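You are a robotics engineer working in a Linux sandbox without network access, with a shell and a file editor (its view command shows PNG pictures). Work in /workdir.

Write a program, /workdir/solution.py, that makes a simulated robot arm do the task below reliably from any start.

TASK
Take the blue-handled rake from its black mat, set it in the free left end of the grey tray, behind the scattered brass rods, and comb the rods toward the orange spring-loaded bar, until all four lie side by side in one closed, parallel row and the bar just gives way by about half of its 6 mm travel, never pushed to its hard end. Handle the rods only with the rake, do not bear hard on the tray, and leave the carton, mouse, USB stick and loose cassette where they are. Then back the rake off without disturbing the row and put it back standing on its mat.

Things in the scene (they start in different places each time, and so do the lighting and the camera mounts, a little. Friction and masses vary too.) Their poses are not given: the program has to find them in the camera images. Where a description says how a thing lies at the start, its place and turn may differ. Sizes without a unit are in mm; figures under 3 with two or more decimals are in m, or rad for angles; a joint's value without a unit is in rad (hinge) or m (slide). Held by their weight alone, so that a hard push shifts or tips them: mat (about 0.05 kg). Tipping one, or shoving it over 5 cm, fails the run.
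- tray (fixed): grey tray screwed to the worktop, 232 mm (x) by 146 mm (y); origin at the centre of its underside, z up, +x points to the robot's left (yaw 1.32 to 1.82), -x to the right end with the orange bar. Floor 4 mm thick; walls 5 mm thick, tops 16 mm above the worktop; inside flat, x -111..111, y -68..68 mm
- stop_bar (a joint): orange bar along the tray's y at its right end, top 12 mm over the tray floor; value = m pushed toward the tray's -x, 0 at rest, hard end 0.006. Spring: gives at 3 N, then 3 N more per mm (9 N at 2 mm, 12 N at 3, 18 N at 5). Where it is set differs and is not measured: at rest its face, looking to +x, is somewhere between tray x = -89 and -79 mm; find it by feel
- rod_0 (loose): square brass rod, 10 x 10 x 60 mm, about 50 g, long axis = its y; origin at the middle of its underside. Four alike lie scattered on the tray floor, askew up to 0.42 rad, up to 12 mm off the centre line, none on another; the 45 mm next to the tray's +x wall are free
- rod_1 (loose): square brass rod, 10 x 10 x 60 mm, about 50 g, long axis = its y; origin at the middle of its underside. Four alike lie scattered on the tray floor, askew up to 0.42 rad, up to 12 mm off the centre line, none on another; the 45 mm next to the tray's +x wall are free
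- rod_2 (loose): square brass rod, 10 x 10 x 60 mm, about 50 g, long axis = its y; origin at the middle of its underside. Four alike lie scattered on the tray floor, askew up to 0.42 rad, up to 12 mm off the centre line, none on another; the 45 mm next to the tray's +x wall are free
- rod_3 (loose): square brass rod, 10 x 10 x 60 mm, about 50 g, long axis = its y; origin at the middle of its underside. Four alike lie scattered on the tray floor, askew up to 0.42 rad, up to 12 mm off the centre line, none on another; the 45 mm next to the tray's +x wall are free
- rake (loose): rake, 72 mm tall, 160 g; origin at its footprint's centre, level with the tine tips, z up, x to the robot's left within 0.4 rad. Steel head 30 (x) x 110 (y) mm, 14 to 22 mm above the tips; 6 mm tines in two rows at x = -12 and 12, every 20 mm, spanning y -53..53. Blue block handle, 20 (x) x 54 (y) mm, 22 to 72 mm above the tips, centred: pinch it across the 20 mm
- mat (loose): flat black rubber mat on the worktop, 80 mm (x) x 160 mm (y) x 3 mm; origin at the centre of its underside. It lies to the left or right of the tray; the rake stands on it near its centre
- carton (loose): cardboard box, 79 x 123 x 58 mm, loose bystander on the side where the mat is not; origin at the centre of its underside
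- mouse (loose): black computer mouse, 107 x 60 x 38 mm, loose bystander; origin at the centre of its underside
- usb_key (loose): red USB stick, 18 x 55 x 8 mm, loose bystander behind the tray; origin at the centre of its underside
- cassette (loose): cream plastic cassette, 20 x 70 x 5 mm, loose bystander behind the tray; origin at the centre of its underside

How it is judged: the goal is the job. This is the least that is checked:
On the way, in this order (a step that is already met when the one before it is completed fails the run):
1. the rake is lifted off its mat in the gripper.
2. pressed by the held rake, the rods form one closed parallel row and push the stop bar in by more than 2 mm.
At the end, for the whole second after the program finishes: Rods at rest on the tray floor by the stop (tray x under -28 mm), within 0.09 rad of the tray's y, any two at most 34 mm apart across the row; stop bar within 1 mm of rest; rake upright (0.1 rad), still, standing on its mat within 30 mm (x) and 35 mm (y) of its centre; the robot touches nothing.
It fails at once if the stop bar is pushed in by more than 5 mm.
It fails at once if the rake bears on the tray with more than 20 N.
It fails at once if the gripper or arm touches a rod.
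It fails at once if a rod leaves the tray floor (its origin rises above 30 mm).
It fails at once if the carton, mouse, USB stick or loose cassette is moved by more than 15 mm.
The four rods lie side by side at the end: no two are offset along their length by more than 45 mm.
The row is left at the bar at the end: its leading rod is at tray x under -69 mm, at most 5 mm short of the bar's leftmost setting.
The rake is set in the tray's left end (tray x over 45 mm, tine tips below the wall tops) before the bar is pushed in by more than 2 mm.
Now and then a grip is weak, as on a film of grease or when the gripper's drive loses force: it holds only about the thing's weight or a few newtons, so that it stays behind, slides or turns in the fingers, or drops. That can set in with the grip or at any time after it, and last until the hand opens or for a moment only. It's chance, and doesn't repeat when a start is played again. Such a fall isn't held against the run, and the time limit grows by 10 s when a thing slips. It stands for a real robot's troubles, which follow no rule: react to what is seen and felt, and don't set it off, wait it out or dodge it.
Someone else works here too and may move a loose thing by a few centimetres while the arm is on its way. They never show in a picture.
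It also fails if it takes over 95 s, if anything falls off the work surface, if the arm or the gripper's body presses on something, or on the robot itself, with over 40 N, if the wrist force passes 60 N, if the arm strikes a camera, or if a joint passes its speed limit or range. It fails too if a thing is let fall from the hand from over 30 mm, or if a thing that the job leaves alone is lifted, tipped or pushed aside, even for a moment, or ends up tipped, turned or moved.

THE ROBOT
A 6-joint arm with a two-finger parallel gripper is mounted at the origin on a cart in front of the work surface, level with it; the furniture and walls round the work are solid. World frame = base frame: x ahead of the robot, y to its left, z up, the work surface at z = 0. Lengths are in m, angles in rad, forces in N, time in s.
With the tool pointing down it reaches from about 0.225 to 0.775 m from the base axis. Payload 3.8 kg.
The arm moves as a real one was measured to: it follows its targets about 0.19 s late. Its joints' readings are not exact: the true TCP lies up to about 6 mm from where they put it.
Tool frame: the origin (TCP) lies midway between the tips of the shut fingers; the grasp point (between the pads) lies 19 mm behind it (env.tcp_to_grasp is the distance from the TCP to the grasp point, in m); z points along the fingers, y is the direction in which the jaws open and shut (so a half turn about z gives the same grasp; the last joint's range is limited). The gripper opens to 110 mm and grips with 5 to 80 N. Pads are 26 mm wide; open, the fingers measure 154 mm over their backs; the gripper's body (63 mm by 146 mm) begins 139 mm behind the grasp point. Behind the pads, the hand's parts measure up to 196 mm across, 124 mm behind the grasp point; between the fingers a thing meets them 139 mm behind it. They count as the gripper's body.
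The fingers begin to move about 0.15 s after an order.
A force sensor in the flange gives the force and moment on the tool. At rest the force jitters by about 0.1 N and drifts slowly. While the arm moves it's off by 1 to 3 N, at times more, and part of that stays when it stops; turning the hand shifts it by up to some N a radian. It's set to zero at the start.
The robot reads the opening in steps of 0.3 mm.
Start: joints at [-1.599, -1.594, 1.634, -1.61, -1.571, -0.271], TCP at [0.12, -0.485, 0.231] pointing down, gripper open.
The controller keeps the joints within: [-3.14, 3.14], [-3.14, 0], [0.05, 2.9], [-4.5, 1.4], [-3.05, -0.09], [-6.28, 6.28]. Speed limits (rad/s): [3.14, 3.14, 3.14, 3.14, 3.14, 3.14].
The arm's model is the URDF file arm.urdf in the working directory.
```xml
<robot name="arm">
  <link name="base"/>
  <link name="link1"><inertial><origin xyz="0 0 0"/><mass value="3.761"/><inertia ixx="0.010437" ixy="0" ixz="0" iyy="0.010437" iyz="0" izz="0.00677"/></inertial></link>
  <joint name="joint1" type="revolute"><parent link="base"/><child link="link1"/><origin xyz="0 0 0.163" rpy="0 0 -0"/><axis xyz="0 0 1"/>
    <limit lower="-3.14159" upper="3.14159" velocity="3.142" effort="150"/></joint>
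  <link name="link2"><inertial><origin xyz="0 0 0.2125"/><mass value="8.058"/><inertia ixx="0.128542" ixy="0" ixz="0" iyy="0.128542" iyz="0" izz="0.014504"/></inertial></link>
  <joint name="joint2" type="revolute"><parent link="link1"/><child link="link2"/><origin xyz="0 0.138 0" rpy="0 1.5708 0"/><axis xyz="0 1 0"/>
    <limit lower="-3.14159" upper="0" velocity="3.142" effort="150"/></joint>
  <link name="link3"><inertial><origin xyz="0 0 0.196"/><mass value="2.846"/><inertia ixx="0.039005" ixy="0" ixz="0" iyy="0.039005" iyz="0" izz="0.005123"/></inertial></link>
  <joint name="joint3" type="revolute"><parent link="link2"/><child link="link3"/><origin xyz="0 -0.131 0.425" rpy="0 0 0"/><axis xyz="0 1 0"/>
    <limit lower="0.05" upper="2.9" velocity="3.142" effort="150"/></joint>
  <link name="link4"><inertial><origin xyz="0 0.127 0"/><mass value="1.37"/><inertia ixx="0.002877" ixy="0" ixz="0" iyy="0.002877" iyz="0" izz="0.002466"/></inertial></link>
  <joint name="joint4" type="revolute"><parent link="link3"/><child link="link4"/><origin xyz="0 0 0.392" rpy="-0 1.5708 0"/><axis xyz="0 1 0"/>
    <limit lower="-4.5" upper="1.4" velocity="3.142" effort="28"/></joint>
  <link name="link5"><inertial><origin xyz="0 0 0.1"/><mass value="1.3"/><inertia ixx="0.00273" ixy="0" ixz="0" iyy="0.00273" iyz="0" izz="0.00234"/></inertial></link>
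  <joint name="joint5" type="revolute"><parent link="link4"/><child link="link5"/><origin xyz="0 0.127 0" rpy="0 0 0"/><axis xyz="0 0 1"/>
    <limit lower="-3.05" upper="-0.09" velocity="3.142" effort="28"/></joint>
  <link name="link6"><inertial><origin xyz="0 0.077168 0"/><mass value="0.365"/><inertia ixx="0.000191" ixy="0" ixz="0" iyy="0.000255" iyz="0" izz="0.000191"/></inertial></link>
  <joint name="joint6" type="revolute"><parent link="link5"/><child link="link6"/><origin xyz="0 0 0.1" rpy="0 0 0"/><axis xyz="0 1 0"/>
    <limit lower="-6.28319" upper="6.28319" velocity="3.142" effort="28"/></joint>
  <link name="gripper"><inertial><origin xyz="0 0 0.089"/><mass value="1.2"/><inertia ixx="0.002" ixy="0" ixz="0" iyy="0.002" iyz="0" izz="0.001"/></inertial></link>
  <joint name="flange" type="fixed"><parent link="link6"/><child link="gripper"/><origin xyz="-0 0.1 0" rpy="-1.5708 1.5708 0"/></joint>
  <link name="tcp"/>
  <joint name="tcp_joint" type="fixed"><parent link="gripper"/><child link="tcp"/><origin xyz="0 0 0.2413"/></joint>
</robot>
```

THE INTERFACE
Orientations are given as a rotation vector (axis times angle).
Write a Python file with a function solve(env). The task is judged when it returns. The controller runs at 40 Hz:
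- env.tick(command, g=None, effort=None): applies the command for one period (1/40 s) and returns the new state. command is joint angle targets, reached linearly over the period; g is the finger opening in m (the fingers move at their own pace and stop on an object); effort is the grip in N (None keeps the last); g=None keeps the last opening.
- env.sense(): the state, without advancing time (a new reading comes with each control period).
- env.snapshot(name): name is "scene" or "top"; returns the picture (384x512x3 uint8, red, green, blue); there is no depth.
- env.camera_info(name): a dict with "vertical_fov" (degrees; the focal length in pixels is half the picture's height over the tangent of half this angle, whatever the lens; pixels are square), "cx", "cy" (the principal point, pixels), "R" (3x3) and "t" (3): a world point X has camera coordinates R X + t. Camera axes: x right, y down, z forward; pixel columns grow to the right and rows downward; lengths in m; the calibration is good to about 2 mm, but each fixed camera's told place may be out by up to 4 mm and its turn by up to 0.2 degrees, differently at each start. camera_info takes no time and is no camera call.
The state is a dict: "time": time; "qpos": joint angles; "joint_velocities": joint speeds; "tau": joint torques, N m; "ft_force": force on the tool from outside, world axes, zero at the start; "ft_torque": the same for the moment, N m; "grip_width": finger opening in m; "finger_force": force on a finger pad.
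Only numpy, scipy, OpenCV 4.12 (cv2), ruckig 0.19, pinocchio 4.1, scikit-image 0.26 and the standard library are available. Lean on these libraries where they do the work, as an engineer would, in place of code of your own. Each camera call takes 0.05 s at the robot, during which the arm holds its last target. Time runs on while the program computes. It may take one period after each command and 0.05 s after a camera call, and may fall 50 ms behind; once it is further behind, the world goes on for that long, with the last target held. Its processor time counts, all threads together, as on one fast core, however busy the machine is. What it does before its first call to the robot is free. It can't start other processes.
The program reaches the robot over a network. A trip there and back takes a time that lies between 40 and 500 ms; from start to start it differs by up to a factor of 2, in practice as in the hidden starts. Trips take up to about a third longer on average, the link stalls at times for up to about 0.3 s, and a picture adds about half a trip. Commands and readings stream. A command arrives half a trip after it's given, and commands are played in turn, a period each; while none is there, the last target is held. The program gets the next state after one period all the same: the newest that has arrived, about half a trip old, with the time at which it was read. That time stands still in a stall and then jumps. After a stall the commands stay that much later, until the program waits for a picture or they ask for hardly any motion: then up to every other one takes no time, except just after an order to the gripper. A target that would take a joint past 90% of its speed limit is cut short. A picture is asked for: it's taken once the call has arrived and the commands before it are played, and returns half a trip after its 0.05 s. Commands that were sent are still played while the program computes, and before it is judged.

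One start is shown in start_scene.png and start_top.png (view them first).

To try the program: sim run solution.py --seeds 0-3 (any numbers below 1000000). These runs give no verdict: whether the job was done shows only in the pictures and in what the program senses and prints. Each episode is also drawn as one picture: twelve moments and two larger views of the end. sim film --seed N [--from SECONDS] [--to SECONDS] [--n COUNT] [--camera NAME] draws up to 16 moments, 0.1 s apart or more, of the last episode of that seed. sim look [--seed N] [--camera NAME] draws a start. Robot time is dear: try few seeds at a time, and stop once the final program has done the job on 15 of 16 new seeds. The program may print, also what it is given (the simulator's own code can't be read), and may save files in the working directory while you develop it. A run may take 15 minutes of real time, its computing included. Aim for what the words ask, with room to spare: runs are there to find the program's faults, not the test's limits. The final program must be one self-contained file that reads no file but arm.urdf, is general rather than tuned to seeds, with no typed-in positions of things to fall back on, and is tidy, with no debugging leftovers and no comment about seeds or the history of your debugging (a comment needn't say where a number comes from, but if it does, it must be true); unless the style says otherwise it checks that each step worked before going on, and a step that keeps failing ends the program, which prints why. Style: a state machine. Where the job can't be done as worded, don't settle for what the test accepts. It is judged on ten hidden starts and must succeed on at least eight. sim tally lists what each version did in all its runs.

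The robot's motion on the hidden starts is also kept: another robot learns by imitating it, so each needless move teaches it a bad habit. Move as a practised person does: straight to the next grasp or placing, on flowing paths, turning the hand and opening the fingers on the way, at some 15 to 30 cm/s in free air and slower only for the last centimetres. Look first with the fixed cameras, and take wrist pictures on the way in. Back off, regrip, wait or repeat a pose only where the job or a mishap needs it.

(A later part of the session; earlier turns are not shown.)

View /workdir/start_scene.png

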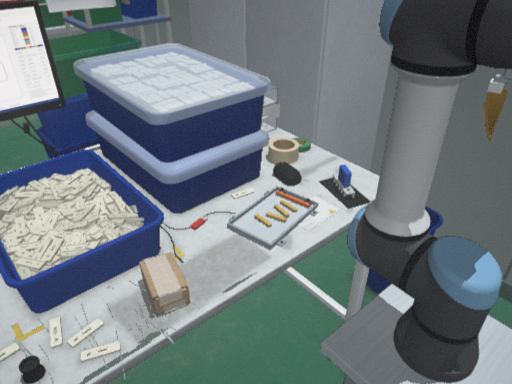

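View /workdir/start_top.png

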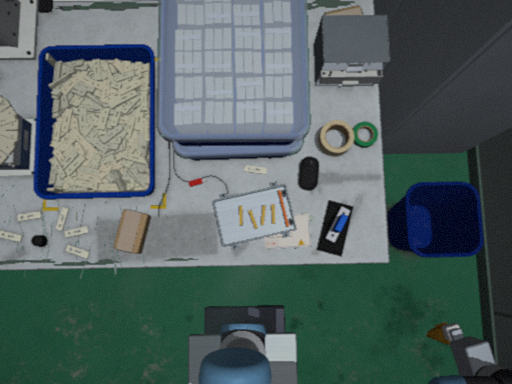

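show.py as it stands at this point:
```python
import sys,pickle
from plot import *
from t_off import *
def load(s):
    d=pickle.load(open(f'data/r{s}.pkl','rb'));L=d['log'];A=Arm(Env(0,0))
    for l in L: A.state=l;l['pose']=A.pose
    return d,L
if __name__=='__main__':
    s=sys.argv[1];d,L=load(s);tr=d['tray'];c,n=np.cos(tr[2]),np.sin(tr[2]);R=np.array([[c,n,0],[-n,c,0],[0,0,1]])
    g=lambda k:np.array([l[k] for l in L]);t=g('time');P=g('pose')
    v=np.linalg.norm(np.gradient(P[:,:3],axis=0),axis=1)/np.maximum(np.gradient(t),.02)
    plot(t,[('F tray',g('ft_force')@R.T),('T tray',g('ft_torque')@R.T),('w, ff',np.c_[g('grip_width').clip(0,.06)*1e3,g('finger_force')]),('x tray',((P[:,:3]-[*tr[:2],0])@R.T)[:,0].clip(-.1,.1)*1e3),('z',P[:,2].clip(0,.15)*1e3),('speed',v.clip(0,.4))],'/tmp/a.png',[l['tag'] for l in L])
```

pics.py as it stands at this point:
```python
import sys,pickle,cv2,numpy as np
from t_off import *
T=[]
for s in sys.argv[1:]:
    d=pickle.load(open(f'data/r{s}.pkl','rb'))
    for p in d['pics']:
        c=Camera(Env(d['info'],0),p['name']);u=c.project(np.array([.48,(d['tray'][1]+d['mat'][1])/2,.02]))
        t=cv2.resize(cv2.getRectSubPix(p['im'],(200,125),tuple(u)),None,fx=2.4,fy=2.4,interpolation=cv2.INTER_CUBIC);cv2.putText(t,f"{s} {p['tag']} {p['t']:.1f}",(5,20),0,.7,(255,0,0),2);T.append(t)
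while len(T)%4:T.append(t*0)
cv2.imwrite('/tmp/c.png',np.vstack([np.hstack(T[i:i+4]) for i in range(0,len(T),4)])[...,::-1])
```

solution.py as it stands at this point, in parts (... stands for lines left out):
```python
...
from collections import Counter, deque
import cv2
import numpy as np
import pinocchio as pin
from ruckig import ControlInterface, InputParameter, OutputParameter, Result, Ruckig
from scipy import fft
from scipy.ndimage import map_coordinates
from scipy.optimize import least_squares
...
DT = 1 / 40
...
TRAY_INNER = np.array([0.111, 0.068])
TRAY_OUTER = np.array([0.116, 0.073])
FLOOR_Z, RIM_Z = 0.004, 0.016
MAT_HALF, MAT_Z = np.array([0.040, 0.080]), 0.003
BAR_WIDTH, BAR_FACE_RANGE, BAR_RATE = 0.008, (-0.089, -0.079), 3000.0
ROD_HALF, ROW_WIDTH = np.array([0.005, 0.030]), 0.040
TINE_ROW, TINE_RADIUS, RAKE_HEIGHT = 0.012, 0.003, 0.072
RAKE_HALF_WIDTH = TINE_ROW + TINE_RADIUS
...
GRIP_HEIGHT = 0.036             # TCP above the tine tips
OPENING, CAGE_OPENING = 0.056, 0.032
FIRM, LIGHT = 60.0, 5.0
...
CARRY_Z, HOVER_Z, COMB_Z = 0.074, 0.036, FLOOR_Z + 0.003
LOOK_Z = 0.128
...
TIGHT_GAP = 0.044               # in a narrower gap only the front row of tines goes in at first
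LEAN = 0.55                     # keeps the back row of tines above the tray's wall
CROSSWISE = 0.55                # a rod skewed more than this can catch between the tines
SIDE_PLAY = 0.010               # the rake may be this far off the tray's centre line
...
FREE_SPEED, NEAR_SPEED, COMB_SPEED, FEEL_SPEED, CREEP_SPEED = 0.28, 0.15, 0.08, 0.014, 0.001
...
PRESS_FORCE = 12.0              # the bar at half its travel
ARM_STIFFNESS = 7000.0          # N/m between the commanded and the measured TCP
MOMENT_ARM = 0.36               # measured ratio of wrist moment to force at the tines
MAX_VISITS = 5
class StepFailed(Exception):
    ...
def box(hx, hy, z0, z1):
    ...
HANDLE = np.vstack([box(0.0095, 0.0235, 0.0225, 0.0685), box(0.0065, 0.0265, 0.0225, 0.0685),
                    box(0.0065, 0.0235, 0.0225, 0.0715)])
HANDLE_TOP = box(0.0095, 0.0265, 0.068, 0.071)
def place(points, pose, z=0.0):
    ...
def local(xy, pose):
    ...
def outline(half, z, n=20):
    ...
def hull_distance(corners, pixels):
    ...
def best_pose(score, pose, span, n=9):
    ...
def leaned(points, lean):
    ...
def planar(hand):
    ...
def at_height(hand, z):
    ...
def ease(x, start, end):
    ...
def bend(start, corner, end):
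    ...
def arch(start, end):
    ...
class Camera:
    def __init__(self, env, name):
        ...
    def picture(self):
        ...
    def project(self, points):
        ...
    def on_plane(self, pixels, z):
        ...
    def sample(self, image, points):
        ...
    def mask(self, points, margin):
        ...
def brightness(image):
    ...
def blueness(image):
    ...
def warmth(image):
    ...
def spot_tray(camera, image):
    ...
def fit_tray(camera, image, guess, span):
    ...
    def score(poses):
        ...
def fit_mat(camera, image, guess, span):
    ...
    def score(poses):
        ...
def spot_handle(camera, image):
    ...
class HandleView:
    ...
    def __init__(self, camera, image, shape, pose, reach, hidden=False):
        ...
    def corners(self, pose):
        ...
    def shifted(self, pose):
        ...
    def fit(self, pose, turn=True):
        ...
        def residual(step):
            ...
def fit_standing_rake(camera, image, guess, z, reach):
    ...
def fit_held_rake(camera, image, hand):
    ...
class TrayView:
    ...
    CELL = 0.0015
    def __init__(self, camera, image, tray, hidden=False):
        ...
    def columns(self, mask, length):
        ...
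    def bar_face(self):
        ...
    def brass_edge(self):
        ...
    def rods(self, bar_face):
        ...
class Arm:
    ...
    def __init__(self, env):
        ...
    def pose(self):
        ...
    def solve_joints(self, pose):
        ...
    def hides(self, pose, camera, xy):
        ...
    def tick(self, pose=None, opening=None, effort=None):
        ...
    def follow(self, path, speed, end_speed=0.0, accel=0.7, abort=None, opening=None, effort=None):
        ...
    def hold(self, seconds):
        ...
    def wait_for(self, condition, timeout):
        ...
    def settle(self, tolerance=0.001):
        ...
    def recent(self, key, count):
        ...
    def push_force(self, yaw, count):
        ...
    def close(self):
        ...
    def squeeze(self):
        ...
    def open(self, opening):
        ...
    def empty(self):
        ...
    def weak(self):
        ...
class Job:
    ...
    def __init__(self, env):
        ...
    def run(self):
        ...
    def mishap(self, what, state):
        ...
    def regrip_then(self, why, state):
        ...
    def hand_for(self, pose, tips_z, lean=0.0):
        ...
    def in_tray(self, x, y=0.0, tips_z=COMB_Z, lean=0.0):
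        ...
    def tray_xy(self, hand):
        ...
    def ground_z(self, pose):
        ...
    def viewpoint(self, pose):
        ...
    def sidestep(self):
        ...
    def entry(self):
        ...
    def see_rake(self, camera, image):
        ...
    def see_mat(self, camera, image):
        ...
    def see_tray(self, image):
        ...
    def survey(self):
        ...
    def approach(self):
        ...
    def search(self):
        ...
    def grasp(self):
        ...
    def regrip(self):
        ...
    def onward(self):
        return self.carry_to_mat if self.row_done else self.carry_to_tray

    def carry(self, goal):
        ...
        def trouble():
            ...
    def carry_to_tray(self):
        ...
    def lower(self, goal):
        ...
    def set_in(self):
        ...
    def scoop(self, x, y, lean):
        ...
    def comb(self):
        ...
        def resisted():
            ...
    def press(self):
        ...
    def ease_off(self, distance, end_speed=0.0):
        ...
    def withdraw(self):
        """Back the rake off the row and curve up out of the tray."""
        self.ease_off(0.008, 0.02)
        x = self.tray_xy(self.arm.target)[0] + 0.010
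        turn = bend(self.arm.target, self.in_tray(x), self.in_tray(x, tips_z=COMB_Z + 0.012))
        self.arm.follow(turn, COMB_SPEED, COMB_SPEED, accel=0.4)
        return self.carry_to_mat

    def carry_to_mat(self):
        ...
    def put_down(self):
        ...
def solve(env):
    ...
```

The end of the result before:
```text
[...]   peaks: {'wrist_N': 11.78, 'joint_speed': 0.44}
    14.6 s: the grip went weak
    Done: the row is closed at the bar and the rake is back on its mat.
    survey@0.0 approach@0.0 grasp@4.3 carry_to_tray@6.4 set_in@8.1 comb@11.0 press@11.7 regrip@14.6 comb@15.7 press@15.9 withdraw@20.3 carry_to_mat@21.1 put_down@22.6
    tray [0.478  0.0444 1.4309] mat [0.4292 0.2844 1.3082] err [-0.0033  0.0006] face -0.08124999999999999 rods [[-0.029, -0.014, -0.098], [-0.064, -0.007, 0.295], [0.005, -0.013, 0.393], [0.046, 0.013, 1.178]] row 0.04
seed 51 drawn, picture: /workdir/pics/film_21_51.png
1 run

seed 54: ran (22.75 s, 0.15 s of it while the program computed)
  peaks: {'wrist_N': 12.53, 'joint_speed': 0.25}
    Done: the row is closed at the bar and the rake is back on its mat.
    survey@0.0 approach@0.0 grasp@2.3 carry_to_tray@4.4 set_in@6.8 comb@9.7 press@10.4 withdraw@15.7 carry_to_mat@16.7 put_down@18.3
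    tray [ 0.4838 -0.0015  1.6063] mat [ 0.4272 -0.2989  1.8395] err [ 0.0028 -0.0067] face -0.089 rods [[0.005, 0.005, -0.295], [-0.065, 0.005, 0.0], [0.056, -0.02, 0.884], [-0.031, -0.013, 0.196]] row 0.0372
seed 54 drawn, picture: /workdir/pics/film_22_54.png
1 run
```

```bash
cd /workdir; python3 show.py 51; cp /tmp/a.png /tmp/b.png; python3 show.py 11; sim film --seed 17 --from 7.5 --to 17.5 --n 16; python3 pics.py 17 51 54
```

View /tmp/a.png

View /tmp/b.png

View /tmp/c.png

```text
picture: /workdir/pics/part_0_17.png
```

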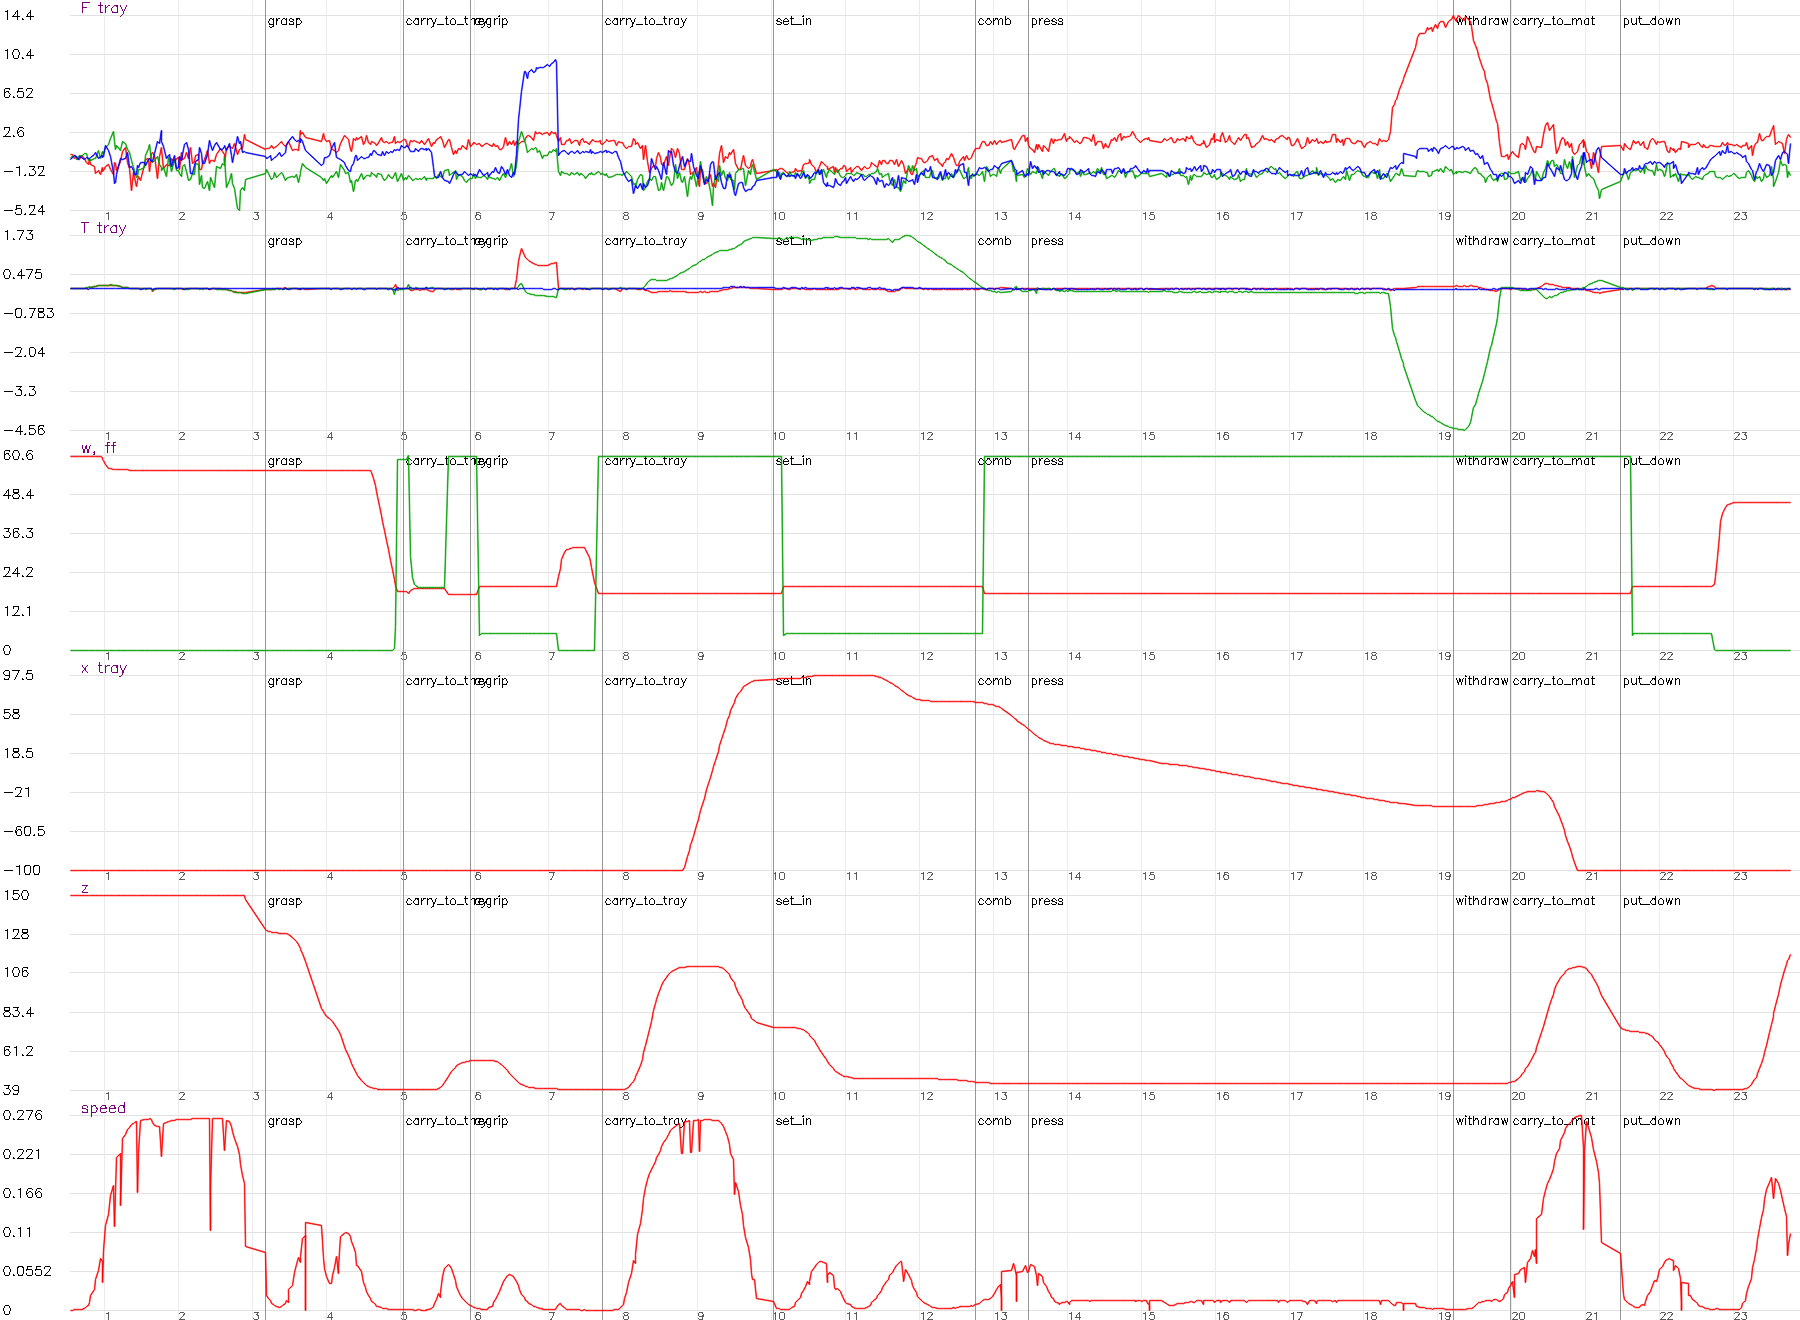

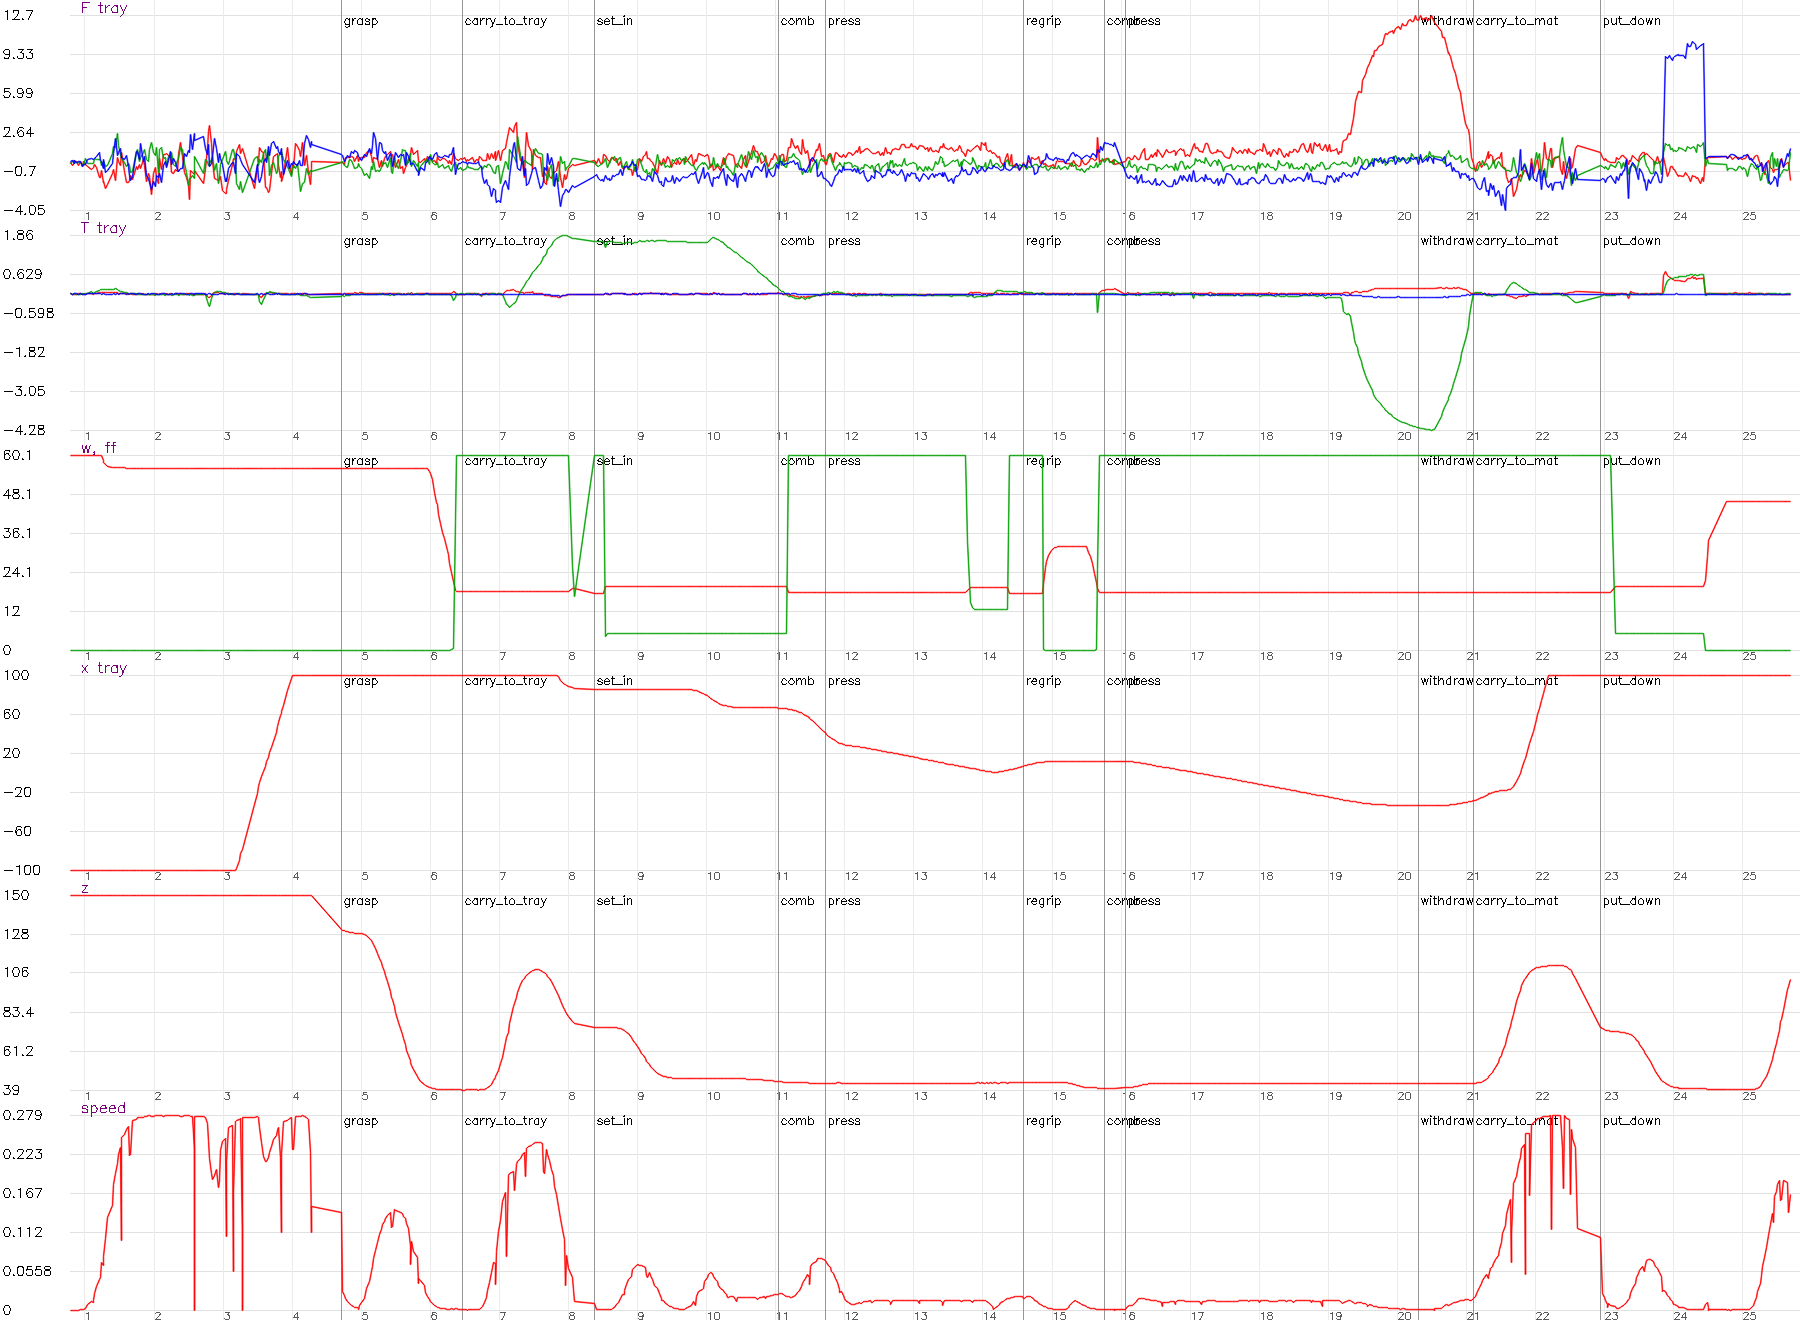

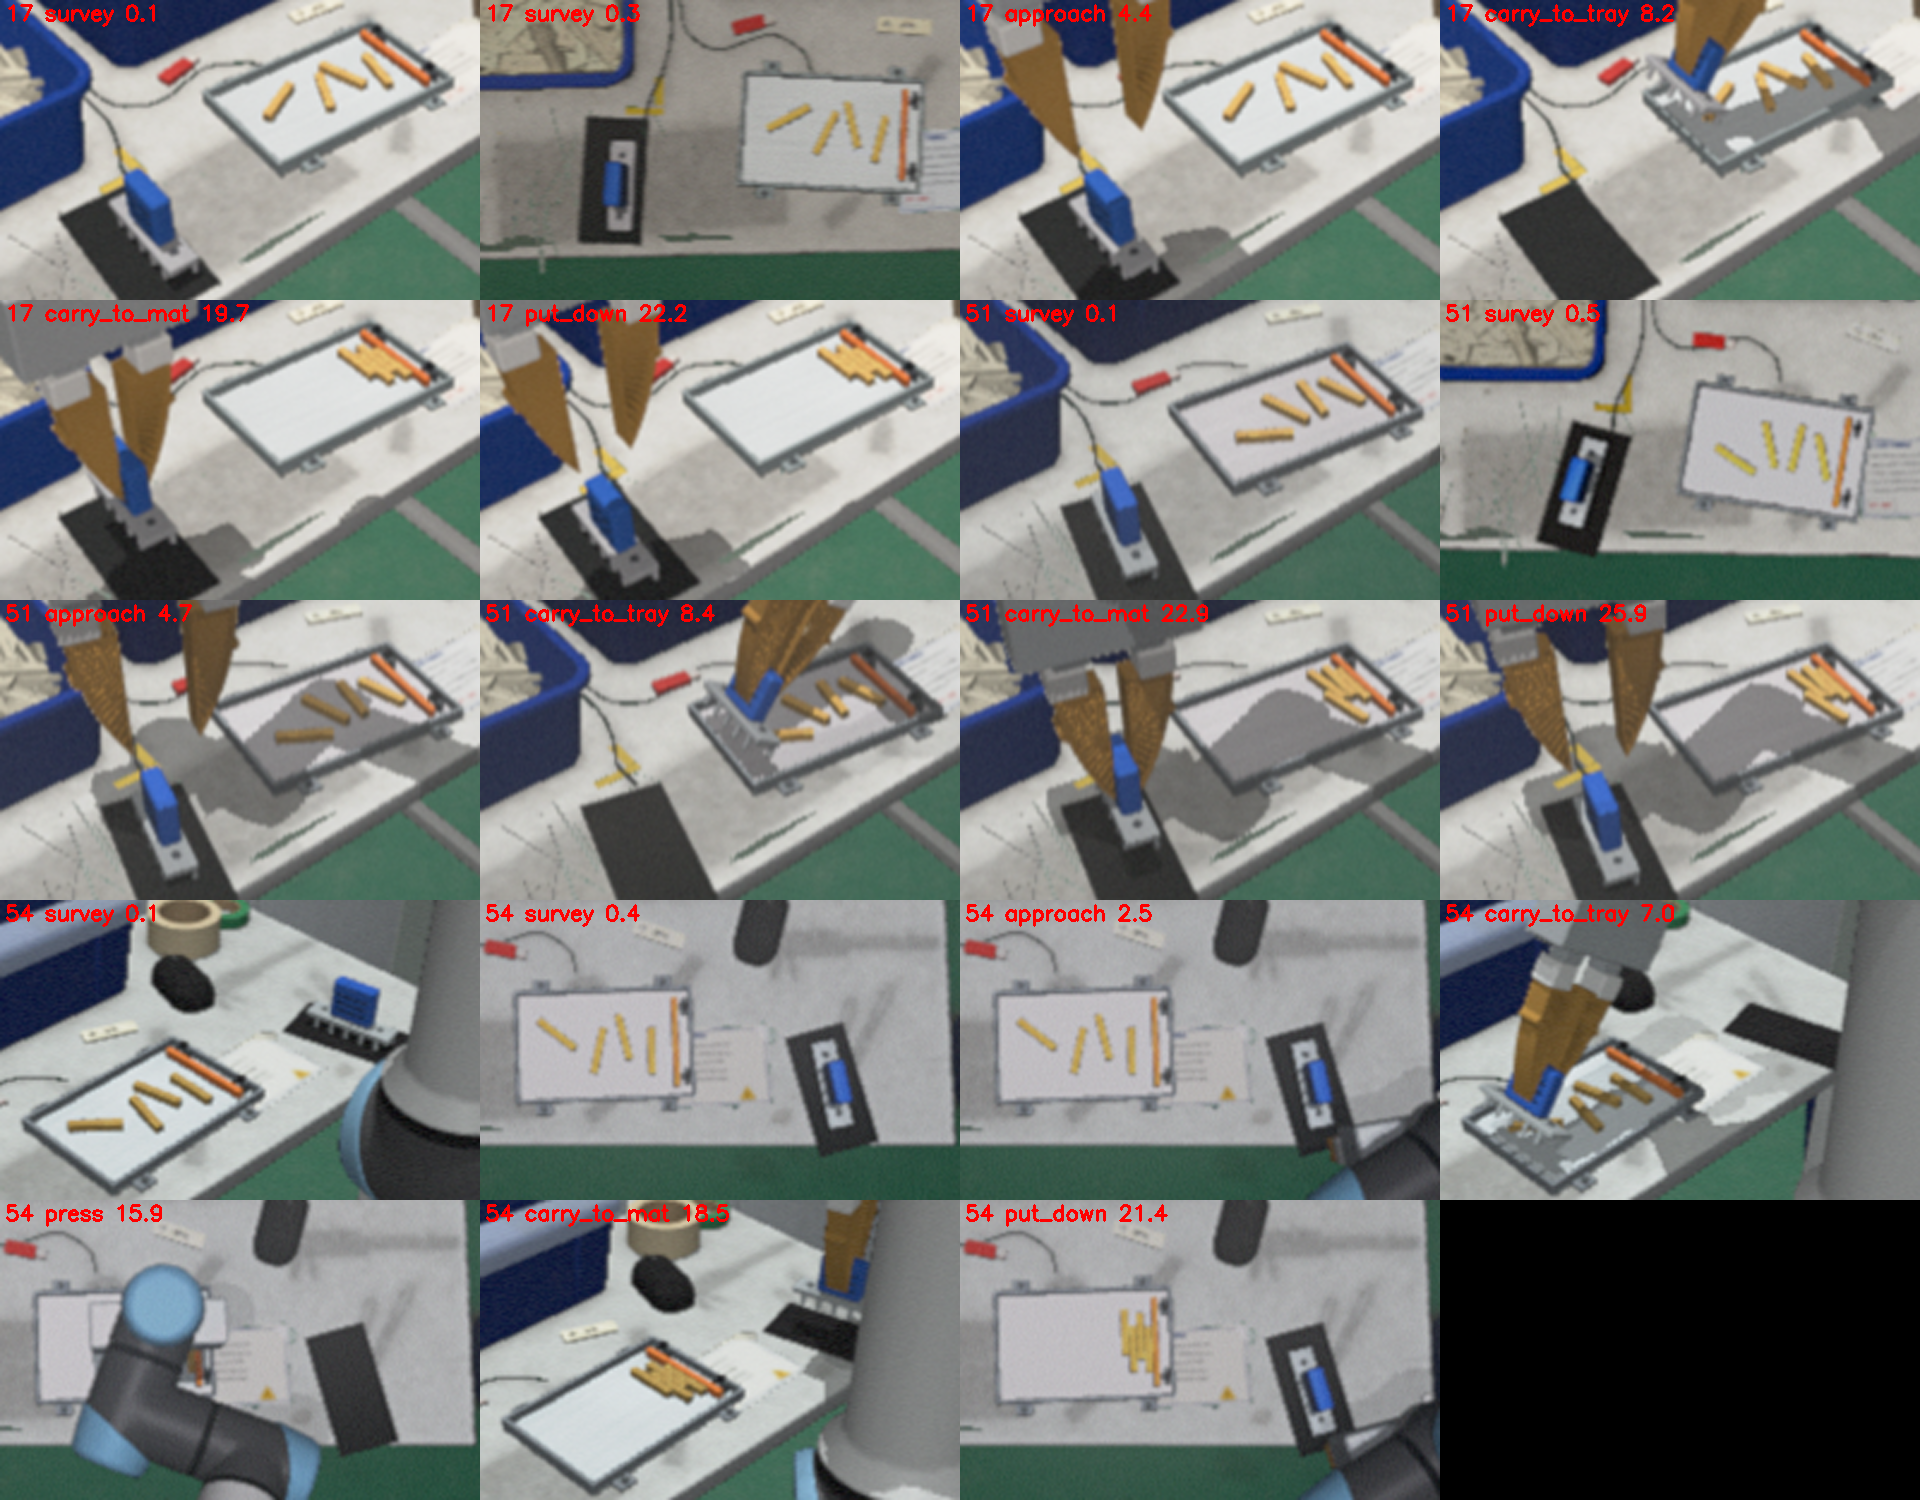

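```bash
cd /workdir; cat > stats.py <<'E'
from show import *
tiles=[]
for s in sys.argv[1:]:
    d,L=load(s);tr=d['tray'];c,n=np.cos(tr[2]),np.sin(tr[2])
    tags=[l['tag'] for l in L];e=max(i for i,t in enumerate(tags) if t=='press') if 'press' in tags else None
    if e is None: print(s,'no press');continue
    b=e
    while tags[b-1]=='press':b-=1
    W=L[b:e+16];T=np.array([l['ft_torque']@[n,-c,0] for l in W])/.36;F=np.array([l['ft_force']@[c,n,0] for l in W]);Z=np.array([l['ft_force'][2] for l in W]);x=np.array([local(l['pose'][:2]+d['err'],tr)[0] for l in W])*1e3
    k=T.argmax();i=k
    while T[i]-np.median(T[:20])>1.0:i-=1
    T0,F0=np.median(T[max(0,i-8):i+1]),np.median(F[max(0,i-8):i+1]);m=(T-T0>4)&(np.arange(len(T))<=k)
    ff=np.array([l['finger_force'] for l in L]);
    fz=lambda tag:max([l['ft_force'][2] for l in L if l['tag']==tag])
    print(f"{s:>4} contact dev {x[i]-(d['face']*1e3+55):5.1f}  travel {x[i]-x.min():4.1f}  Fmom {T[k]-T0:5.1f} F {F[k-2:k+2].mean()-F0:5.1f} dFz {Z[k-2:k+2].mean()-np.median(Z[:10]):4.1f} slope {-np.polyfit(x[m],T[m],1)[0]:.2f} t_press {W[k]['time']-W[0]['time']:.1f} Fz set_in {fz('set_in'):.1f} comb {fz('comb'):.1f} put {fz('put_down'):.1f}")
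    P=[p for p in d['pics'] if p['name']=='scene'];cam=Camera(Env(d['info'],0),'scene')
    G=np.stack(np.meshgrid(np.arange(.42,-.42,-.002),np.arange(.7,.34,-.002)),-1)[...,::-1];G=np.concatenate([G,G[...,:1]*0+.008],-1);uv=cam.project(G).astype('f')
    o=np.hstack([cv2.remap(p['im'],uv[...,0],uv[...,1],cv2.INTER_CUBIC) for p in(P[0],P[-1])]);cv2.putText(o,s,(3,20),0,.7,(255,0,0),2);tiles.append(o)
if len(tiles)%2:tiles.append(o*0)
cv2.imwrite('/tmp/c.png',np.vstack([np.hstack(tiles[i:i+2]) for i in range(0,len(tiles),2)])[...,::-1])
E
python3 stats.py 0 1 2 3 4 5 6 7 8 9 10 11 17 51 54
```

View /tmp/c.png

```text
   0 contact dev  -3.0  travel  4.0  Fmom  12.0 F  12.2 dFz  0.5 slope 2.39 t_press 2.7 Fz set_in -0.1 comb -0.6 put 1.3
   1 contact dev  -2.3  travel  4.3  Fmom  11.7 F  11.6 dFz  2.2 slope 2.20 t_press 2.8 Fz set_in 0.0 comb 2.0 put 4.3
   2 contact dev  -3.4  travel  3.9  Fmom  11.9 F  11.9 dFz  2.2 slope 2.49 t_press 2.9 Fz set_in -0.6 comb -0.3 put 0.8
   3 contact dev  -1.6  travel  3.8  Fmom  11.7 F  11.5 dFz  2.7 slope 2.47 t_press 2.6 Fz set_in -0.2 comb -0.7 put 0.8
   4 contact dev  -2.9  travel  3.9  Fmom  12.4 F  12.6 dFz  3.5 slope 2.51 t_press 2.8 Fz set_in -0.4 comb -0.4 put 2.9
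   5 contact dev  -4.0  travel  4.0  Fmom  12.6 F  12.2 dFz  2.3 slope 2.44 t_press 2.8 Fz set_in -0.4 comb -0.2 put 2.7
   6 contact dev  -0.8  travel  4.2  Fmom  12.7 F  12.5 dFz  2.7 slope 2.43 t_press 2.8 Fz set_in -0.3 comb -0.4 put 1.7
   7 contact dev  -2.4  travel  4.1  Fmom  12.5 F  12.2 dFz  2.0 slope 2.40 t_press 3.1 Fz set_in 0.2 comb -0.2 put 1.1
   8 contact dev  -1.4  travel  4.2  Fmom  13.0 F  12.9 dFz  2.8 slope 2.46 t_press 3.2 Fz set_in 0.2 comb 0.1 put 3.8
   9 contact dev  -4.1  travel  4.6  Fmom  11.9 F  11.1 dFz  2.7 slope 2.50 t_press 2.6 Fz set_in -0.8 comb -0.5 put 2.0
  10 contact dev  -2.5  travel  4.4  Fmom  12.2 F  12.2 dFz  2.6 slope 2.23 t_press 2.9 Fz set_in -0.4 comb 1.9 put 4.4
  11 contact dev  -4.3  travel  4.7  Fmom  12.3 F  12.4 dFz  2.2 slope 2.18 t_press 5.9 Fz set_in -0.6 comb -0.3 put 1.4
  17 contact dev  -2.1  travel  4.6  Fmom  12.1 F  11.9 dFz  2.4 slope 2.39 t_press 5.5 Fz set_in 0.4 comb -0.4 put 1.6
  51 contact dev  -1.6  travel  6.3  Fmom  11.6 F  11.3 dFz  1.5 slope 1.90 t_press 4.4 Fz set_in 0.1 comb 1.8 put 10.4
  54 contact dev  -4.7  travel  3.8  Fmom  12.1 F  12.0 dFz  3.0 slope 2.43 t_press 5.5 Fz set_in -0.8 comb -0.8 put 1.7
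```

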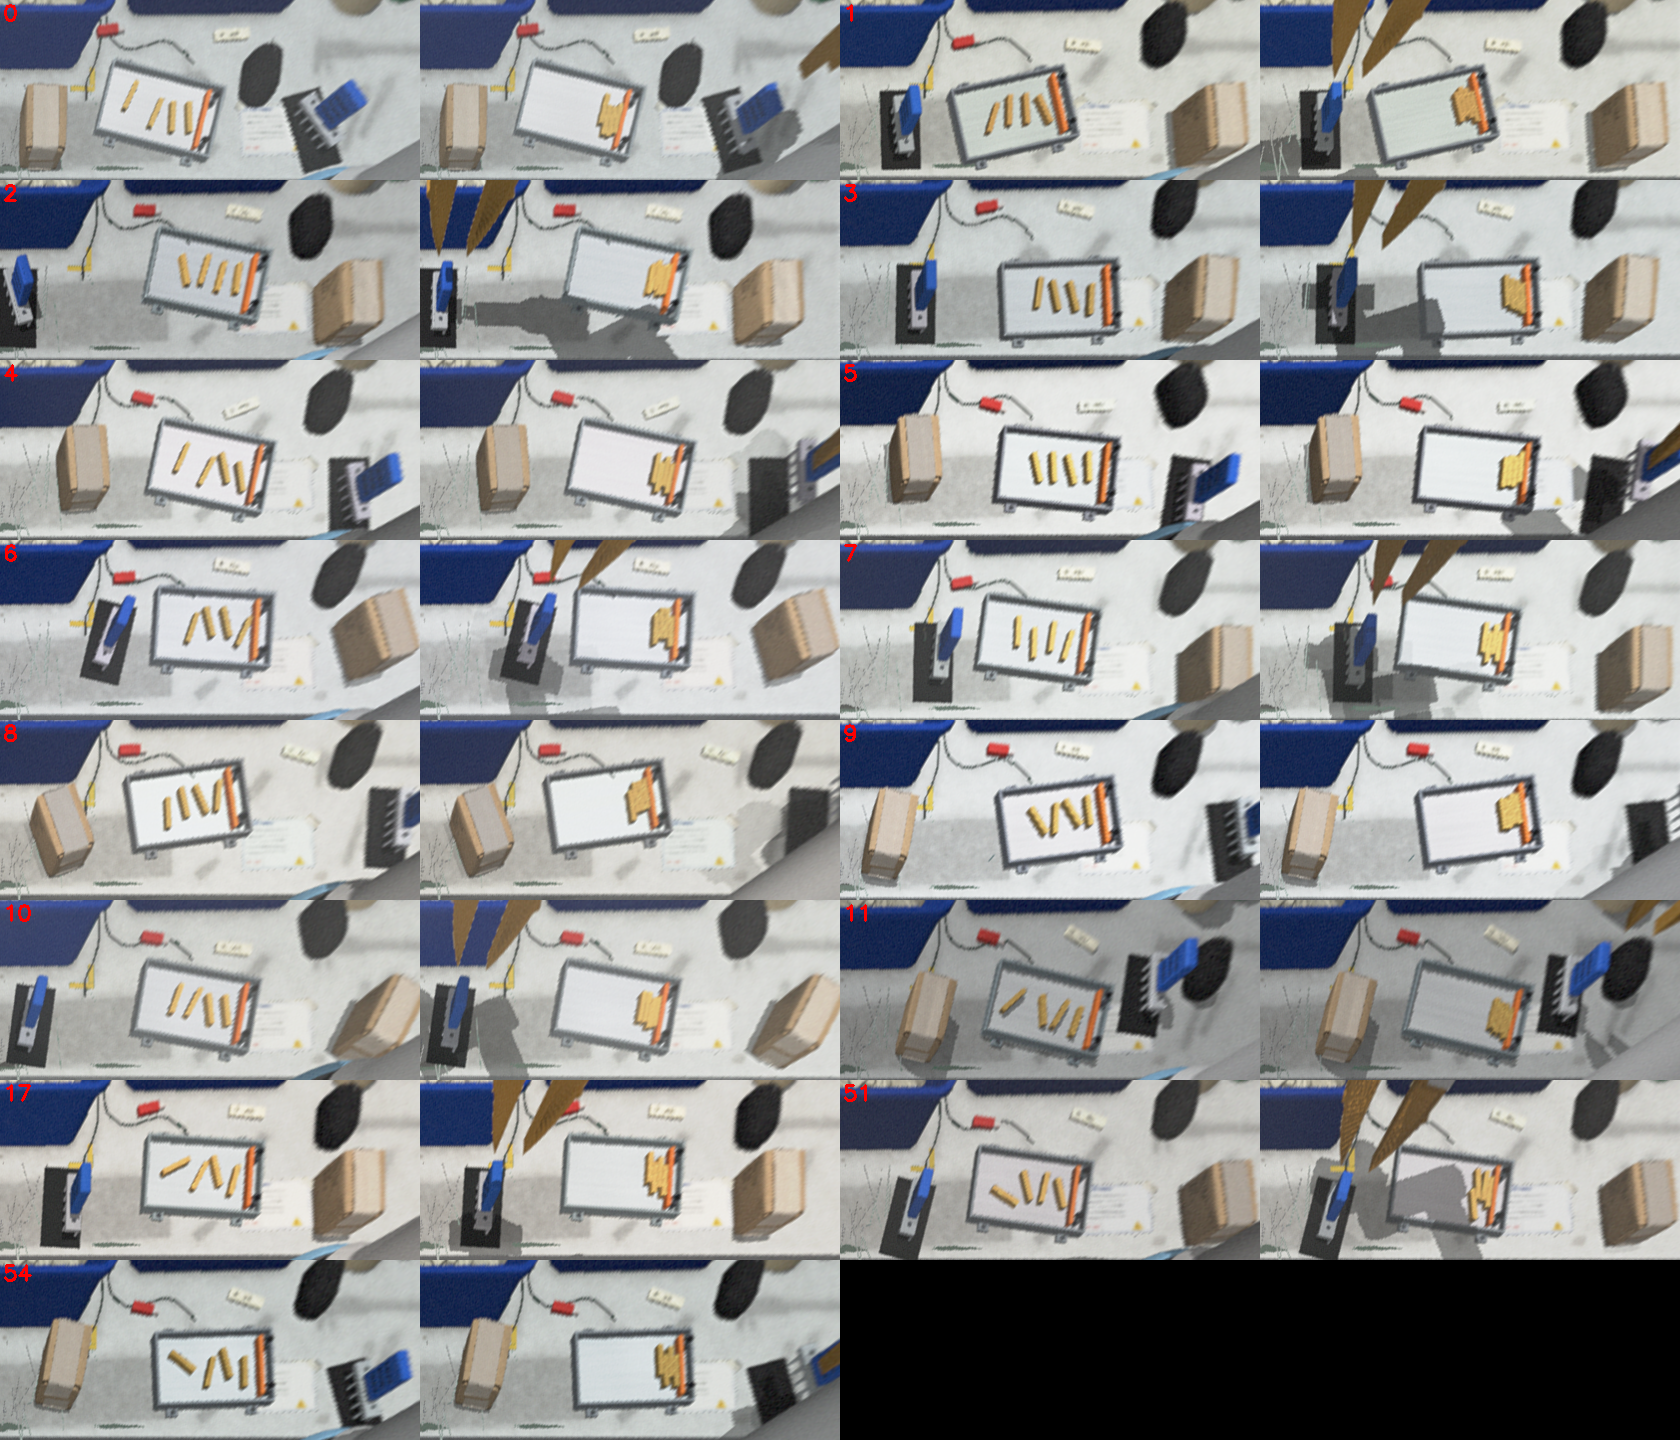

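```bash
cd /workdir; python3 - <<'E'
import cv2,numpy as np
from show import *
T=[];U=[]
for f in('film_21_51','film_20_17','film_22_54','film_19_11'):
    s=f.split('_')[-1];d,L=load(s);im=cv2.imread(f'pics/{f}.png')[675:]
    c=Camera(Env(d['info'],0),'top');P=place([-.06,0,.01],d['tray'])[0];u=c.project(P)*600/512
    T.append(cv2.resize(cv2.getRectSubPix(im[:,:600],(60,60),tuple(u)),None,fx=7,fy=7,interpolation=cv2.INTER_CUBIC))
    c=Camera(Env(d['info'],0),'scene');u=c.project(P)*600/512
    U.append(cv2.resize(cv2.getRectSubPix(im[:,600:].copy(),(70,70),tuple(u)),None,fx=6,fy=6,interpolation=cv2.INTER_CUBIC))
cv2.imwrite('/tmp/a.png',np.vstack([np.hstack(T),np.hstack(U)]))
E
```

View /tmp/a.png

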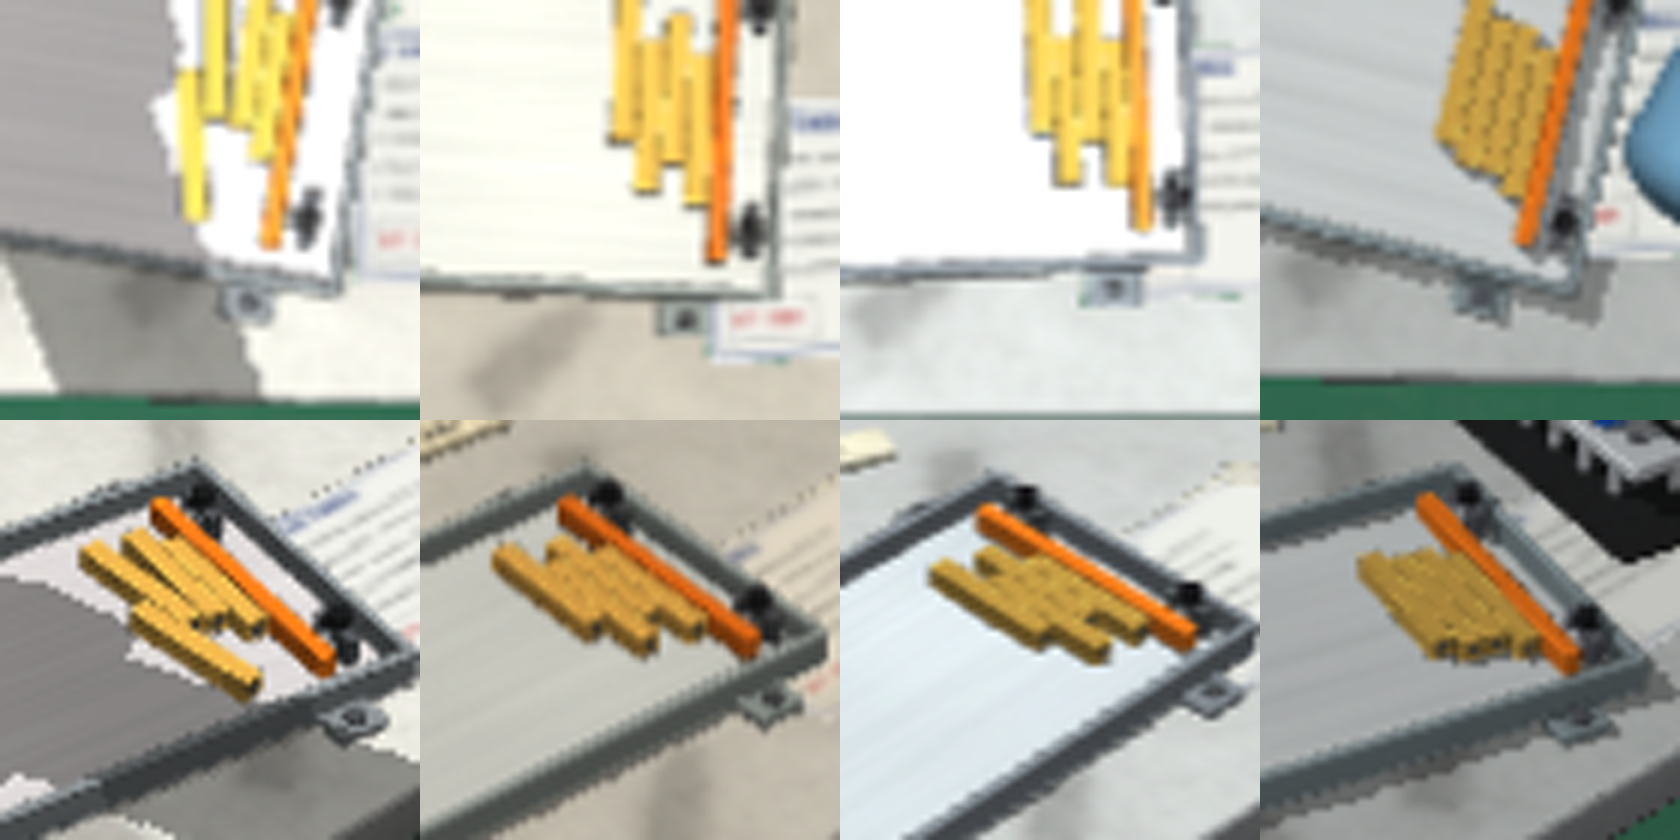

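```bash
cd /workdir; cat > /tmp/bias.py <<'E'
import sys;sys.path.insert(0,'/workdir')
from show import *
def fit2(camera,image,guess,span,w):
    outer,normals=outline(TRAY_OUTER,0.0);inner,_=outline(TRAY_INNER,FLOOR_Z)
    facing=(normals*[*local(camera.eye,guess),0]).sum(1)>(normals*outer).sum(1)
    f=facing[:,None];foot=np.where(f,outer,inner);out=np.where(f,normals,-normals)
    crest=foot.copy();crest[:,2]=RIM_Z;back=crest-.005*out
    edges=np.vstack([foot,crest,back]);step=.002*np.vstack([out,-out,-out]);W=np.repeat(w,len(foot));grey=brightness(image)
    def score(p):
        a,b=(camera.sample(grey,place(edges+s,p)) for s in(step,-step));return (np.tanh((a-b)/60)*W).mean(-1)
    return best_pose(score,guess,span)[0]
R=[]
for s in '0 1 2 3 4 5 6 7 8 9 10 11 17 54'.split():
    d,L=load(s);ims=dict(scene=d['pics'][0]['im'],top=d['pics'][1]['im']);J=Job(Env(d['info'],ims));J.survey()
    last=[p for p in d['pics'] if p['tag']=='carry_to_mat'][-1];J.arm.target=np.r_[last['cmd'],0][:5];v=J.see_tray(last['im']);face=v.brass_edge()-.04
    r=[face]
    for w in([1,0,0],[1,1,0],[1,.5,.5],[1,1,1]): r+=list(local(fit2(J.scene,ims['scene'],J.tray,[.008,.008,.03],w),J.tray))
    # local camera offset from the bar
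    def bar(cam,im,z):
        V=TrayView(cam,im,J.tray);m=np.clip(cam.sample(warmth(im),place(np.stack(np.meshgrid(V.xs,V.ys,[0.],indexing='ij'),-1).reshape(-1,3),J.tray,z)).reshape(144,90)-40,0,None)*(V.xs<face+.012)[:,None]*(V.xs>face-.018)[:,None]
        e=m[:,abs(V.ys)>.04];return (e.sum(1)@V.xs)/e.sum(),((m.max(0)>20)@V.ys)/(m.max(0)>20).sum()
    o=np.array(bar(J.top,ims['top'],.015))-bar(J.scene,ims['scene'],.011)
    r+=list(local(fit_tray(J.top,ims['top'],J.tray,[.016,.016,.02]),J.tray)-o);R.append(r)
R=np.array(R)*1e3;np.set_printoptions(precision=1);print('face | foot | foot+crest | 1,.5,.5 | 1,1,1 | top via bar');print(R);print(R.mean(0));print((R[:,1:9:2]-R[:,[9]]).std(0),(R[:,2:9:2]-R[:,[10]]).std(0))
E
python3 /tmp/bias.py
```

```text
face | foot | foot+crest | 1,.5,.5 | 1,1,1 | top via bar
[[-82.8  -0.5  -2.1  -1.3  -2.   -0.9  -1.1  -1.   -0.8  -3.   -2.1]
 [-90.2  -0.8  -1.2  -2.2  -1.6  -1.1  -0.9  -1.2  -0.8  -2.5  -1.2]
 [-82.8   0.1  -2.2  -0.5  -1.4  -0.2  -0.8  -0.4  -0.3  -2.4  -2. ]
 [-91.8  -1.5  -2.1  -1.6  -1.7  -0.9  -1.1  -0.6  -0.6  -3.4  -4.5]
 [-87.2  -1.7  -2.6  -2.   -1.8  -1.4  -1.1  -1.2  -0.5  -4.6  -4.6]
 [-93.2  -1.2  -3.   -1.9  -2.3  -1.1  -1.5  -1.1  -0.6  -4.2  -4.5]
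 [-84.2  -1.6  -1.9  -1.7  -2.1  -1.   -1.3  -0.8  -1.2  -3.6  -2.3]
 [-90.2  -1.7  -2.5  -2.1  -2.1  -1.2  -1.3  -1.1  -0.5  -3.6  -3.9]
 [-85.8  -1.7  -2.3  -2.1  -2.2  -1.2  -1.3  -1.   -0.9  -4.4  -2.7]
 [-85.8  -2.3  -1.7  -1.8  -2.4  -1.1  -1.4  -0.5  -1.2  -3.7  -2.7]
 [-87.2  -0.8  -1.4  -2.5  -1.6  -1.5  -0.8  -1.7  -0.3  -3.5  -2.3]
 [-87.2   1.    0.6   0.8  -4.3   0.5  -2.1   0.3  -2.8  -0.8  -2.9]
 [-90.2  -1.5  -1.6  -1.8  -1.6  -1.   -0.8  -0.8  -0.6  -3.4  -1.1]
 [-91.8  -1.3  -2.   -1.7  -1.9  -0.9  -1.2  -0.8  -0.8  -2.6  -2.7]]
[-87.9  -1.1  -1.8  -1.6  -2.1  -0.9  -1.2  -0.9  -0.8  -3.3  -2.8]
[0.5 0.6 0.6 0.7] [1.1 1.2 1.  1.3]
```

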